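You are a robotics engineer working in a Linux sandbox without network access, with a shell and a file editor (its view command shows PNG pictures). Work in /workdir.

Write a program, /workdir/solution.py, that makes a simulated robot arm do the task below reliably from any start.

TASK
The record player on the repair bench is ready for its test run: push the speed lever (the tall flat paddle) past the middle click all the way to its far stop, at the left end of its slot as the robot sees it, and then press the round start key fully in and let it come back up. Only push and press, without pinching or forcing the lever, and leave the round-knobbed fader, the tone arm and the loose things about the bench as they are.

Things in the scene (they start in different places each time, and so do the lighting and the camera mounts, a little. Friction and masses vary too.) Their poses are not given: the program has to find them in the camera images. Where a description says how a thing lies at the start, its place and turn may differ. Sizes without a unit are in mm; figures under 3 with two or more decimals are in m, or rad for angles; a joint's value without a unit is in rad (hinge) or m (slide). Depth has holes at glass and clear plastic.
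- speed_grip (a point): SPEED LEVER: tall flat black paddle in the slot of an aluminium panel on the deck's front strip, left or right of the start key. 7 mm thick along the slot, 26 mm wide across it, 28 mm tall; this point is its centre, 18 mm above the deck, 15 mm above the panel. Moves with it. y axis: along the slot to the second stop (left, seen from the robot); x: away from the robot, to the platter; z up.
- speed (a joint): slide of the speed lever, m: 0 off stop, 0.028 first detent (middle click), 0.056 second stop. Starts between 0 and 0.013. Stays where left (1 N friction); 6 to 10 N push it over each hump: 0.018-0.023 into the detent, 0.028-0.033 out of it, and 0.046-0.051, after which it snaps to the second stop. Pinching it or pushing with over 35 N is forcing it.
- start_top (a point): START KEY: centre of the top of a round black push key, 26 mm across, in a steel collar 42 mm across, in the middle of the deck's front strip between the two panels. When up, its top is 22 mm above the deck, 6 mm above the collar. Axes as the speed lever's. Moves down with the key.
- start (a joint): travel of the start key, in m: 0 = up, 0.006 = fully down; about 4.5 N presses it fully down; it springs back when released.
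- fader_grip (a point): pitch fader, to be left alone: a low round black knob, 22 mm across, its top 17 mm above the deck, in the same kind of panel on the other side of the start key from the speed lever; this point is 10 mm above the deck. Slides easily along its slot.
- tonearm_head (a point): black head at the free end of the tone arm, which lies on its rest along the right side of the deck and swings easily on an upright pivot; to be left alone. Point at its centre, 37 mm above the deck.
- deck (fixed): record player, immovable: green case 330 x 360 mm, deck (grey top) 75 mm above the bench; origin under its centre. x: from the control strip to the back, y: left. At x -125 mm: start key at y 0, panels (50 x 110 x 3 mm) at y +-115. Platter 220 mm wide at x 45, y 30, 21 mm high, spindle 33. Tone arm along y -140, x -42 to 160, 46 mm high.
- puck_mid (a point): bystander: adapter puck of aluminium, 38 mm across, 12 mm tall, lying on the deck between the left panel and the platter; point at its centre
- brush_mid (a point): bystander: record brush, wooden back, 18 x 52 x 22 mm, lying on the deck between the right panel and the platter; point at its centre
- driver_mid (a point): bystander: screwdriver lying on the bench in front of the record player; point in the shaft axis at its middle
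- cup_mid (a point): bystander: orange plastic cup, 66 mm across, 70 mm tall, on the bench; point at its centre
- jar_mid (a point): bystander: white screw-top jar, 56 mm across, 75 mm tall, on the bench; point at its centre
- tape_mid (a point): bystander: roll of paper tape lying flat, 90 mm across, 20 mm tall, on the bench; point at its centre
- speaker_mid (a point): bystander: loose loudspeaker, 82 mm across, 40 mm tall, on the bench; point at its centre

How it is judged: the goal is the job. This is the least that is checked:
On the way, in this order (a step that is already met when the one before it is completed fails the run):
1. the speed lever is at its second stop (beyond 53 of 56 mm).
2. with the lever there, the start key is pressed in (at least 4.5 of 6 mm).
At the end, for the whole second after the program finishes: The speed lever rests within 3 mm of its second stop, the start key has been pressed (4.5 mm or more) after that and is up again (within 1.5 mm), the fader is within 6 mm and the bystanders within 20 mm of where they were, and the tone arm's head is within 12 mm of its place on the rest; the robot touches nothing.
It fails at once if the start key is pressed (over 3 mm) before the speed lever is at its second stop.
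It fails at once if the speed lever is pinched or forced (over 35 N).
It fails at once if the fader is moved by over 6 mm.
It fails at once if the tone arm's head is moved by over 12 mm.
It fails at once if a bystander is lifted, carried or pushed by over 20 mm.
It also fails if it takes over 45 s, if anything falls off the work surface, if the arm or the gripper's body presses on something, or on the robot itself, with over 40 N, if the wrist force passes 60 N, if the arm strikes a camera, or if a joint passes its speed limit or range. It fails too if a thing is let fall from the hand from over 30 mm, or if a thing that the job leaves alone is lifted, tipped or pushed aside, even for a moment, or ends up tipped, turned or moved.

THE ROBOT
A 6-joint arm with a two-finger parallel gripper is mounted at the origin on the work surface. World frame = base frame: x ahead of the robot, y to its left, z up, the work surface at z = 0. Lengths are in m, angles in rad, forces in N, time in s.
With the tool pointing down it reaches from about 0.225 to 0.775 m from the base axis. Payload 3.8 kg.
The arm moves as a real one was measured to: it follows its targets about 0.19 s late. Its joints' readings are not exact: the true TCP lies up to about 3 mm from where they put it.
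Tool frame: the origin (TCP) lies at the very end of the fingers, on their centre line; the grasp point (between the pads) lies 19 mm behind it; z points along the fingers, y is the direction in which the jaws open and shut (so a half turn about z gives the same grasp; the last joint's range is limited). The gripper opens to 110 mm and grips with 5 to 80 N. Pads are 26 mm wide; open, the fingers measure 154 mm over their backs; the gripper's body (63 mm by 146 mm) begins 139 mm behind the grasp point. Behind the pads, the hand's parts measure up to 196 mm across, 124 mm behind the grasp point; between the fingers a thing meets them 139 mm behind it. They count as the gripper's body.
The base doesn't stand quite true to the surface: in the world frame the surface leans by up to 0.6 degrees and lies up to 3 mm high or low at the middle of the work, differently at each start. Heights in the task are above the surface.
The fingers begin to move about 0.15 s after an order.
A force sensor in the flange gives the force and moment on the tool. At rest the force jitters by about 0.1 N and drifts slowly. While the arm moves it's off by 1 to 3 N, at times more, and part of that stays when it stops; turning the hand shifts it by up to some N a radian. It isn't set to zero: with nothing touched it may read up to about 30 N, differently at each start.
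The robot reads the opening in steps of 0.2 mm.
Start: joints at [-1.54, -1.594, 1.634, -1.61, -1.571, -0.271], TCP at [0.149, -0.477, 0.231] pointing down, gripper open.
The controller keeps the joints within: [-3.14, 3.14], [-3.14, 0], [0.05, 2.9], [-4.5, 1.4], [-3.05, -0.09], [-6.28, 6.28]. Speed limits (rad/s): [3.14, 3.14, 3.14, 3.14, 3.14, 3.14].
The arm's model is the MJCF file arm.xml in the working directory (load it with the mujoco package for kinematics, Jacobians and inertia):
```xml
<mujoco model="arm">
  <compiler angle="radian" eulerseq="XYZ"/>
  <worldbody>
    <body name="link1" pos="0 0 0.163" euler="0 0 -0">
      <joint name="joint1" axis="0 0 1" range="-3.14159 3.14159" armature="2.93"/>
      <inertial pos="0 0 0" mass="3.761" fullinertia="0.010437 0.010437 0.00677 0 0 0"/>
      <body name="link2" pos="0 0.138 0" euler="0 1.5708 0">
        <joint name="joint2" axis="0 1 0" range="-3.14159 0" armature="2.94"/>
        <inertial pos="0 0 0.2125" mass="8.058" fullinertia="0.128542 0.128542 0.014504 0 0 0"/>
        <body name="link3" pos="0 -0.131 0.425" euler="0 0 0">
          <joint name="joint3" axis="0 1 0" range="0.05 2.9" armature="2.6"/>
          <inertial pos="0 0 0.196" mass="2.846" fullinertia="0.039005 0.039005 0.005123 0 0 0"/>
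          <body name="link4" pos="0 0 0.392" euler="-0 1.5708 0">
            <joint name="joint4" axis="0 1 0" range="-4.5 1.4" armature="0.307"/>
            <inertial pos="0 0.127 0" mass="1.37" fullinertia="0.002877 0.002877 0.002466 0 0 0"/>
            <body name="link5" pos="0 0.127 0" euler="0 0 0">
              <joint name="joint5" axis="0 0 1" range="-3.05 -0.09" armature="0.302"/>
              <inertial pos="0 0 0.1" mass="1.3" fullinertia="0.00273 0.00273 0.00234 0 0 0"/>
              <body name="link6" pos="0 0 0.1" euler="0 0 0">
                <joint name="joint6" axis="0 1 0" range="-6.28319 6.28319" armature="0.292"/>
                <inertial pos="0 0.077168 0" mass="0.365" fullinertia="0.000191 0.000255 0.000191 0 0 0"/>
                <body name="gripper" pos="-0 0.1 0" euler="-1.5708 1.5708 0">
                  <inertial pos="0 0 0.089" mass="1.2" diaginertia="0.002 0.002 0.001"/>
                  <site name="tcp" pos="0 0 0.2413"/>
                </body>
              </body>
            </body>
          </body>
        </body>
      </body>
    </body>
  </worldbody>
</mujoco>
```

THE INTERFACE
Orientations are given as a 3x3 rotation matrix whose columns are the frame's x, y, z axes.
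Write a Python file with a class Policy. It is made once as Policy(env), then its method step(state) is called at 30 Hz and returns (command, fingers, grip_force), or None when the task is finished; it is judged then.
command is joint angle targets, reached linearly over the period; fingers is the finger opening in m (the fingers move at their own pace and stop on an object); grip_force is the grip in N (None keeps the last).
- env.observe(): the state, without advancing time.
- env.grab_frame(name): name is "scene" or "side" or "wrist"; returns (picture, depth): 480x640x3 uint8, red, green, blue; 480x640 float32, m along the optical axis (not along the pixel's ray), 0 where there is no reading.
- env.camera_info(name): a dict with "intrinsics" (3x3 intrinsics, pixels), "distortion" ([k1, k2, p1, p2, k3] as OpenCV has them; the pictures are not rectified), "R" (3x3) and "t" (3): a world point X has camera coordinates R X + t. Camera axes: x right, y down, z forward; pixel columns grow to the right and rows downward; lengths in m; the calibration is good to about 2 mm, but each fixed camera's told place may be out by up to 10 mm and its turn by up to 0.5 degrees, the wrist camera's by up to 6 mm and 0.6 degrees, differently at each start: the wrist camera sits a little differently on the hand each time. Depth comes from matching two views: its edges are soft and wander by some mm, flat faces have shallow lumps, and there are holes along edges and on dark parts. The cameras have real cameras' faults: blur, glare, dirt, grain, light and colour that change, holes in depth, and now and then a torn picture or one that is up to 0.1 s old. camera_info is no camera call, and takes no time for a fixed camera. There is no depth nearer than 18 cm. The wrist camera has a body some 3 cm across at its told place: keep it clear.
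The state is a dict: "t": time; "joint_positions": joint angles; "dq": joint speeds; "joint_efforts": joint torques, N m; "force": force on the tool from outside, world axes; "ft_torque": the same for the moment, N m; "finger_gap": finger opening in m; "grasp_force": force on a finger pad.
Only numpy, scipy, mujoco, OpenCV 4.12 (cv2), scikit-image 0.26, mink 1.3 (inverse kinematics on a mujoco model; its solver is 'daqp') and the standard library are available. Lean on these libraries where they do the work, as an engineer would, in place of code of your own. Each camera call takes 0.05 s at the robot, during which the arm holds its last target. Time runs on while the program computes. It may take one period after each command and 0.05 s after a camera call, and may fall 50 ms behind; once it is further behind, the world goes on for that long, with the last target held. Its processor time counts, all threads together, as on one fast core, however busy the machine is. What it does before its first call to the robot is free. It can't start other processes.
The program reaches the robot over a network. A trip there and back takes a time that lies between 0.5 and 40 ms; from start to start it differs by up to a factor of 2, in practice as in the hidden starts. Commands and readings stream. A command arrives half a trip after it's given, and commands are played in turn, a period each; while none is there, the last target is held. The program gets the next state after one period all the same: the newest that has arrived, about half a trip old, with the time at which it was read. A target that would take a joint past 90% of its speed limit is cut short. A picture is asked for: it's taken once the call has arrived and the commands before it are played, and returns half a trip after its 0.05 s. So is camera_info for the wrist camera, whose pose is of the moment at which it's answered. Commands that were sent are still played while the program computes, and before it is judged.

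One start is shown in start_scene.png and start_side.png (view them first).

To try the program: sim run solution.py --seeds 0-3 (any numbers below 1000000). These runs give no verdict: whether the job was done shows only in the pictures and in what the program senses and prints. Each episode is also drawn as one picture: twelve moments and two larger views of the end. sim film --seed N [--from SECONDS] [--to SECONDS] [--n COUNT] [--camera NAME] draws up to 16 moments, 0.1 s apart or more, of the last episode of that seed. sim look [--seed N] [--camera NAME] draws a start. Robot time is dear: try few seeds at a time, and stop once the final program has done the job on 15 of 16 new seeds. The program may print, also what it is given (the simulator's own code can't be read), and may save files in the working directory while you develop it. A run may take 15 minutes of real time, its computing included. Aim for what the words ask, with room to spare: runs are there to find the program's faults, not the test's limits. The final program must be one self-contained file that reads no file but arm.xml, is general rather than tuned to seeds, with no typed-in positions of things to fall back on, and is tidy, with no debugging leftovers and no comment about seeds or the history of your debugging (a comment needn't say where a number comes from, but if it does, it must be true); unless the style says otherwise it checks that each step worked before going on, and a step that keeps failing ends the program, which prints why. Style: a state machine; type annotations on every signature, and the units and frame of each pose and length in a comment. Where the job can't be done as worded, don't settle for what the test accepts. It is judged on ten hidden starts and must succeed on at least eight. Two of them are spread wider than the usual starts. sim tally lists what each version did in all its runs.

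View /workdir/start_scene.png

View /workdir/start_side.png

```bash
cd /workdir; ls -la; cat arm.xml; sim --help; sim run --help; sim look --help; sim film --help; nproc; python -V
```

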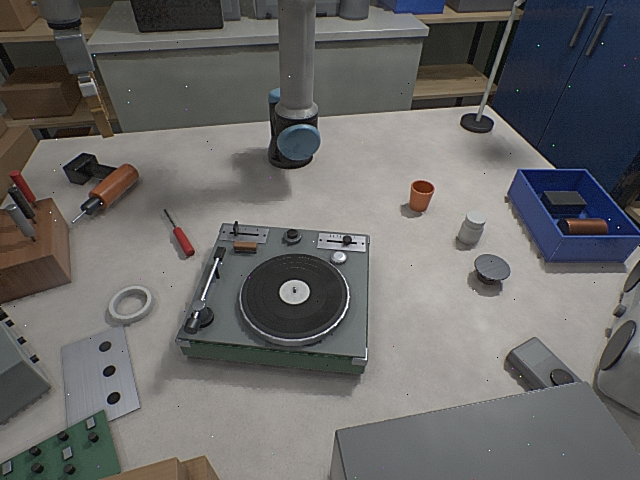

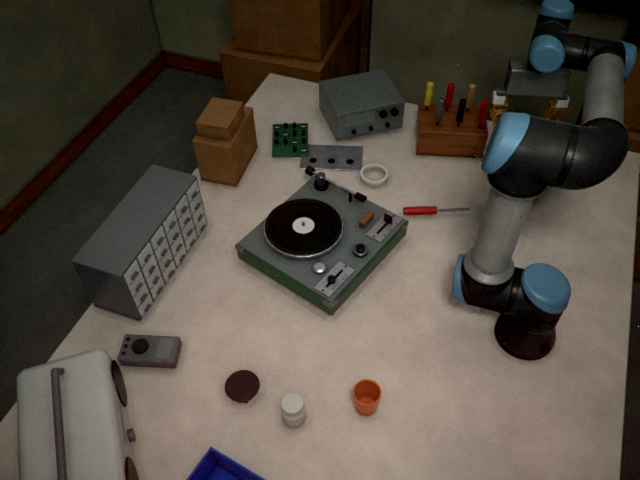

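```text
total 920
drwxr-xr-x  3 agent agent   4096 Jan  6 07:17 .
drwxr-xr-x 23 root  root    4096 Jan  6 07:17 ..
-rw-r--r--  1 agent agent   1907 Jan  1  1970 arm.xml
drwxr-xr-x  2 agent agent   4096 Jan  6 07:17 pics
-rw-r--r--  1 agent agent 463719 Jan  1  1970 start_scene.png
-rw-r--r--  1 agent agent 457337 Jan  1  1970 start_side.png
<mujoco model="arm">
  <compiler angle="radian" eulerseq="XYZ"/>
  <worldbody>
    <body name="link1" pos="0 0 0.163" euler="0 0 -0">
      <joint name="joint1" axis="0 0 1" range="-3.14159 3.14159" armature="2.93"/>
      <inertial pos="0 0 0" mass="3.761" fullinertia="0.010437 0.010437 0.00677 0 0 0"/>
      <body name="link2" pos="0 0.138 0" euler="0 1.5708 0">
        <joint name="joint2" axis="0 1 0" range="-3.14159 0" armature="2.94"/>
        <inertial pos="0 0 0.2125" mass="8.058" fullinertia="0.128542 0.128542 0.014504 0 0 0"/>
        <body name="link3" pos="0 -0.131 0.425" euler="0 0 0">
          <joint name="joint3" axis="0 1 0" range="0.05 2.9" armature="2.6"/>
          <inertial pos="0 0 0.196" mass="2.846" fullinertia="0.039005 0.039005 0.005123 0 0 0"/>
          <body name="link4" pos="0 0 0.392" euler="-0 1.5708 0">
            <joint name="joint4" axis="0 1 0" range="-4.5 1.4" armature="0.307"/>
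            <inertial pos="0 0.127 0" mass="1.37" fullinertia="0.002877 0.002877 0.002466 0 0 0"/>
            <body name="link5" pos="0 0.127 0" euler="0 0 0">
              <joint name="joint5" axis="0 0 1" range="-3.05 -0.09" armature="0.302"/>
              <inertial pos="0 0 0.1" mass="1.3" fullinertia="0.00273 0.00273 0.00234 0 0 0"/>
              <body name="link6" pos="0 0 0.1" euler="0 0 0">
                <joint name="joint6" axis="0 1 0" range="-6.28319 6.28319" armature="0.292"/>
                <inertial pos="0 0.077168 0" mass="0.365" fullinertia="0.000191 0.000255 0.000191 0 0 0"/>
                <body name="gripper" pos="-0 0.1 0" euler="-1.5708 1.5708 0">
                  <inertial pos="0 0 0.089" mass="1.2" diaginertia="0.002 0.002 0.001"/>
                  <site name="tcp" pos="0 0 0.2413"/>
                </body>
              </body>
            </body>
          </body>
        </body>
      </body>
    </body>
  </worldbody>
</mujoco>usage: sim [-h] {run,look,film,tally} ...

positional arguments:
  {run,look,film,tally}

options:
  -h, --help            show this help message and exit
usage: sim run [-h] [--seeds SEEDS] [--film] program

positional arguments:
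  program

options:
  -h, --help     show this help message and exit
  --seeds SEEDS
  --film
usage: sim look [-h] [--seed SEED] [--camera CAMERA]

options:
  -h, --help       show this help message and exit
  --seed SEED
  --camera CAMERA
usage: sim film [-h] [--seed SEED] [--from START] [--to STOP] [--n N]
                [--camera CAMERA]

options:
  -h, --help       show this help message and exit
  --seed SEED
  --from START
  --to STOP
  --n N
  --camera CAMERA
4
Python 3.13.15
```

```bash
cd /workdir; sim tally; for s in 1 2 3 4 5 6; do sim look --seed $s --camera scene; done; sim look --seed 1 --camera wrist; ls pics
```

```text
no runs yet
picture: /workdir/pics/look_1.png
picture: /workdir/pics/look_2.png
picture: /workdir/pics/look_3.png
picture: /workdir/pics/look_4.png
picture: /workdir/pics/look_5.png
picture: /workdir/pics/look_6.png
picture: /workdir/pics/look_7.png
look_1.png
look_2.png
look_3.png
look_4.png
look_5.png
look_6.png
look_7.png
```

```bash
cd /workdir; python -c "
import cv2,numpy as np
ims=[cv2.imread(f'pics/look_{i}.png') for i in range(1,8)]
print([i.shape for i in ims])
cv2.imwrite('m.png',np.vstack([np.hstack(ims[0:3]),np.hstack(ims[3:6])]))"
```

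View /workdir/m.png

View /workdir/pics/look_7.png

```text
[(480, 640, 3), (480, 640, 3), (480, 640, 3), (480, 640, 3), (480, 640, 3), (480, 640, 3), (480, 640, 3)]
```

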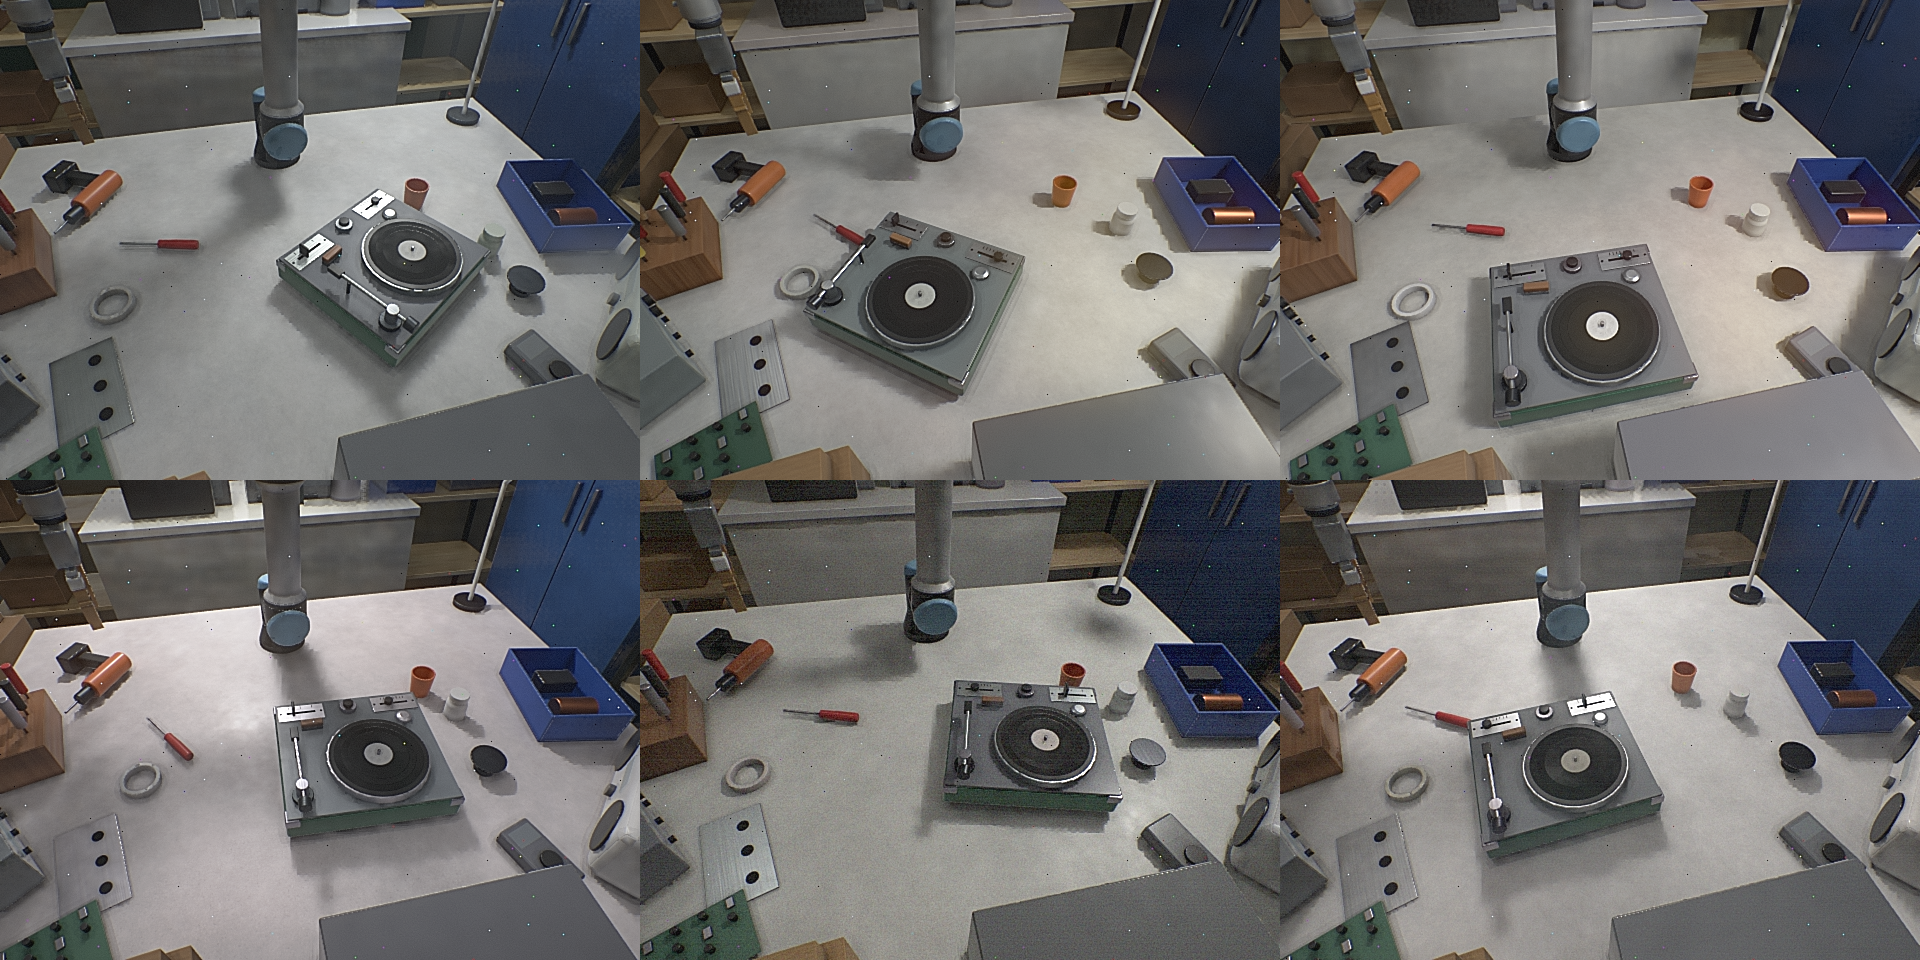

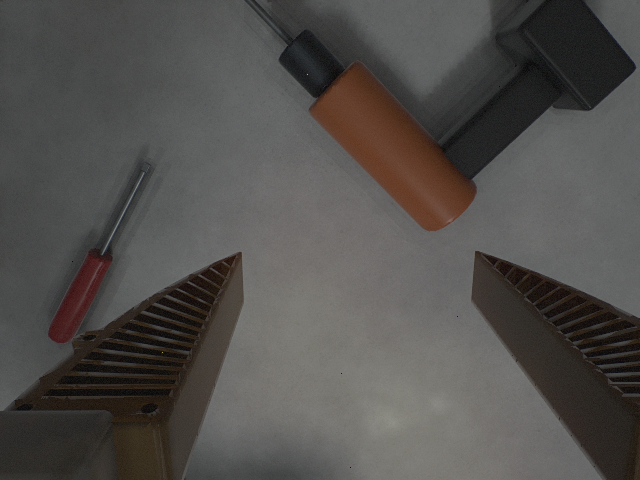

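```bash
cd /workdir; mkdir -p dev data; cat > dev/cap0.py <<'E'
import numpy as np, pickle, os, time
class Policy:
    def __init__(s, env):
        s.env=env
    def step(s, st):
        d={'state':st}
        for n in ['scene','side','wrist']:
            d[n]=[(s.env.grab_frame(n), s.env.camera_info(n)) for _ in range(2)]
        print(st, s.env.observe()['t'])
        for n in ['scene','side','wrist']: print(n,d[n][0][1])
        k=len([f for f in os.listdir('/workdir/data') if f.startswith('cap0')])
        pickle.dump(d,open(f'/workdir/data/cap0_{k}.pkl','wb'))
        return None
E
sim run dev/cap0.py --seeds 1-2; ls data
```

```text
seed 1: ran (1.92 s)
  peaks (forces smoothed over 0.04 s; joint_speed as a share of its limit): {'wrist_N': 0.03, 'joint_speed': 0.0}
  printed:
    {'t': 0.0, 'joint_positions': array([-1.540296, -1.594284,  1.633812, -1.610328, -1.570788, -0.271284]), 'dq': array([-5.59912777e-04,  4.19667281e-04, -1.84502247e-03,  8.10809106e-05,
            2.76840316e-03,  2.10664207e-03]), 'joint_efforts': array([ 2.13728461e-01, -2.34045414e+01, -2.45648111e+01, -2.82176534e+00,
            2.47359864e-02,  8.35367505e-03]), 'force': array([ 1.07245463, -7.13036183, -3.19636162]), 'ft_torque': array([-0.08450116, -0.00158267, -0.01666327]), 'grasp_force': 0.0, 'finger_gap': 0.110504} 0.6
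    scene {'intrinsics': array([[393.54,   0.  , 316.42],
           [  0.  , 393.06, 242.01],
           [  0.  ,   0.  ,   1.  ]]), 'distortion': array([-0.05248,  0.06424,  0.00052,  0.00041, -0.0226 ]), 'R': array([[ 0.2318031 ,  0.9727385 ,  0.00686519],
           [ 0.68827067, -0.15901912, -0.707811  ],
           [-0.68742331,  0.16879789, -0.7063685 ]]), 't': array([-0.13003064, -0.28581278,  1.28166053])}
    side {'intrinsics': array([[603.46666667,   0.        , 337.5       ],
           [  0.        , 603.46666667, 254.56666667],
           [  0.        ,   0.        ,   1.        ]]), 'distortion': array([-0.0103,  0.    ,  0.    ,  0.    ,  0.    ]), 'R': array([[-0.9505688 , -0.31049148, -0.00374182],
           [-0.23697543,  0.7331812 , -0.63740722],
           [ 0.20065294, -0.6050127 , -0.77051803]]), 't': array([0.47909457, 0.17436156, 1.52930824])}
    wrist {'intrinsics': array([[489.59,   0.  , 316.41],
           [  0.  , 489.59, 217.19],
           [  0.  ,   0.  ,   1.  ]]), 'distortion': array([0., 0., 0., 0., 0.]), 'R': array([[-9.55308570e-01, -2.95610302e-01,  2.91611197e-04],
           [-2.86054293e-01,  9.24674807e-01,  2.51295527e-01],
           [-7.45551921e-02,  2.39981354e-01, -9.67910364e-01]]), 't': array([0.02464335, 0.45284218, 0.58499856])}
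seed 2: ran (1.78 s)
  peaks (forces smoothed over 0.04 s; joint_speed as a share of its limit): {'wrist_N': 0.02, 'joint_speed': 0.0}
  printed:
    {'t': 0.0, 'joint_positions': array([-1.540248, -1.594284,  1.633824, -1.610292, -1.570824, -0.271248]), 'dq': array([-0.0010557 , -0.00124581,  0.00094718,  0.00155639,  0.00095748,
           -0.00192408]), 'joint_efforts': array([-1.47123563e-01, -2.31033437e+01, -2.45940093e+01, -2.84192111e+00,
           -1.13572548e-02, -6.41869149e-03]), 'force': array([ -0.29295635,  -2.65457193, -10.65094371]), 'ft_torque': array([-0.00849327,  0.1590024 , -0.03861932]), 'grasp_force': 0.0, 'finger_gap': 0.110504} 0.475
    scene {'intrinsics': array([[393.54,   0.  , 316.42],
           [  0.  , 393.06, 242.01],
           [  0.  ,   0.  ,   1.  ]]), 'distortion': array([-0.05248,  0.06424,  0.00052,  0.00041, -0.0226 ]), 'R': array([[ 0.17566578,  0.98443817, -0.00479859],
           [ 0.71685167, -0.13125476, -0.68475972],
           [-0.67473344,  0.11684898, -0.72875312]]), 't': array([-0.08280155, -0.31163125,  1.29877757])}
    side {'intrinsics': array([[603.46666667,   0.        , 337.5       ],
           [  0.        , 603.46666667, 254.56666667],
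           [  0.        ,   0.        ,   1.        ]]), 'distortion': array([-0.0103,  0.    ,  0.    ,  0.    ,  0.    ]), 'R': array([[-0.93838259, -0.34555337, -0.00556647],
           [-0.26317077,  0.72491945, -0.6365791 ],
           [ 0.22400729, -0.59588981, -0.77119133]]), 't': array([0.49661505, 0.20093727, 1.53852627])}
    wrist {'intrinsics': array([[489.59,   0.  , 316.41],
           [  0.  , 489.59, 217.19],
           [  0.  ,   0.  ,   1.  ]]), 'distortion': array([0., 0., 0., 0., 0.]), 'R': array([[-9.55308599e-01, -2.95610210e-01,  2.91451519e-04],
           [-2.86054227e-01,  9.24674771e-01,  2.51295738e-01],
           [-7.45550835e-02,  2.39981608e-01, -9.67910310e-01]]), 't': array([0.02465295, 0.45284185, 0.58499567])}
2 run
cap0_0.pkl
cap0_1.pkl
```

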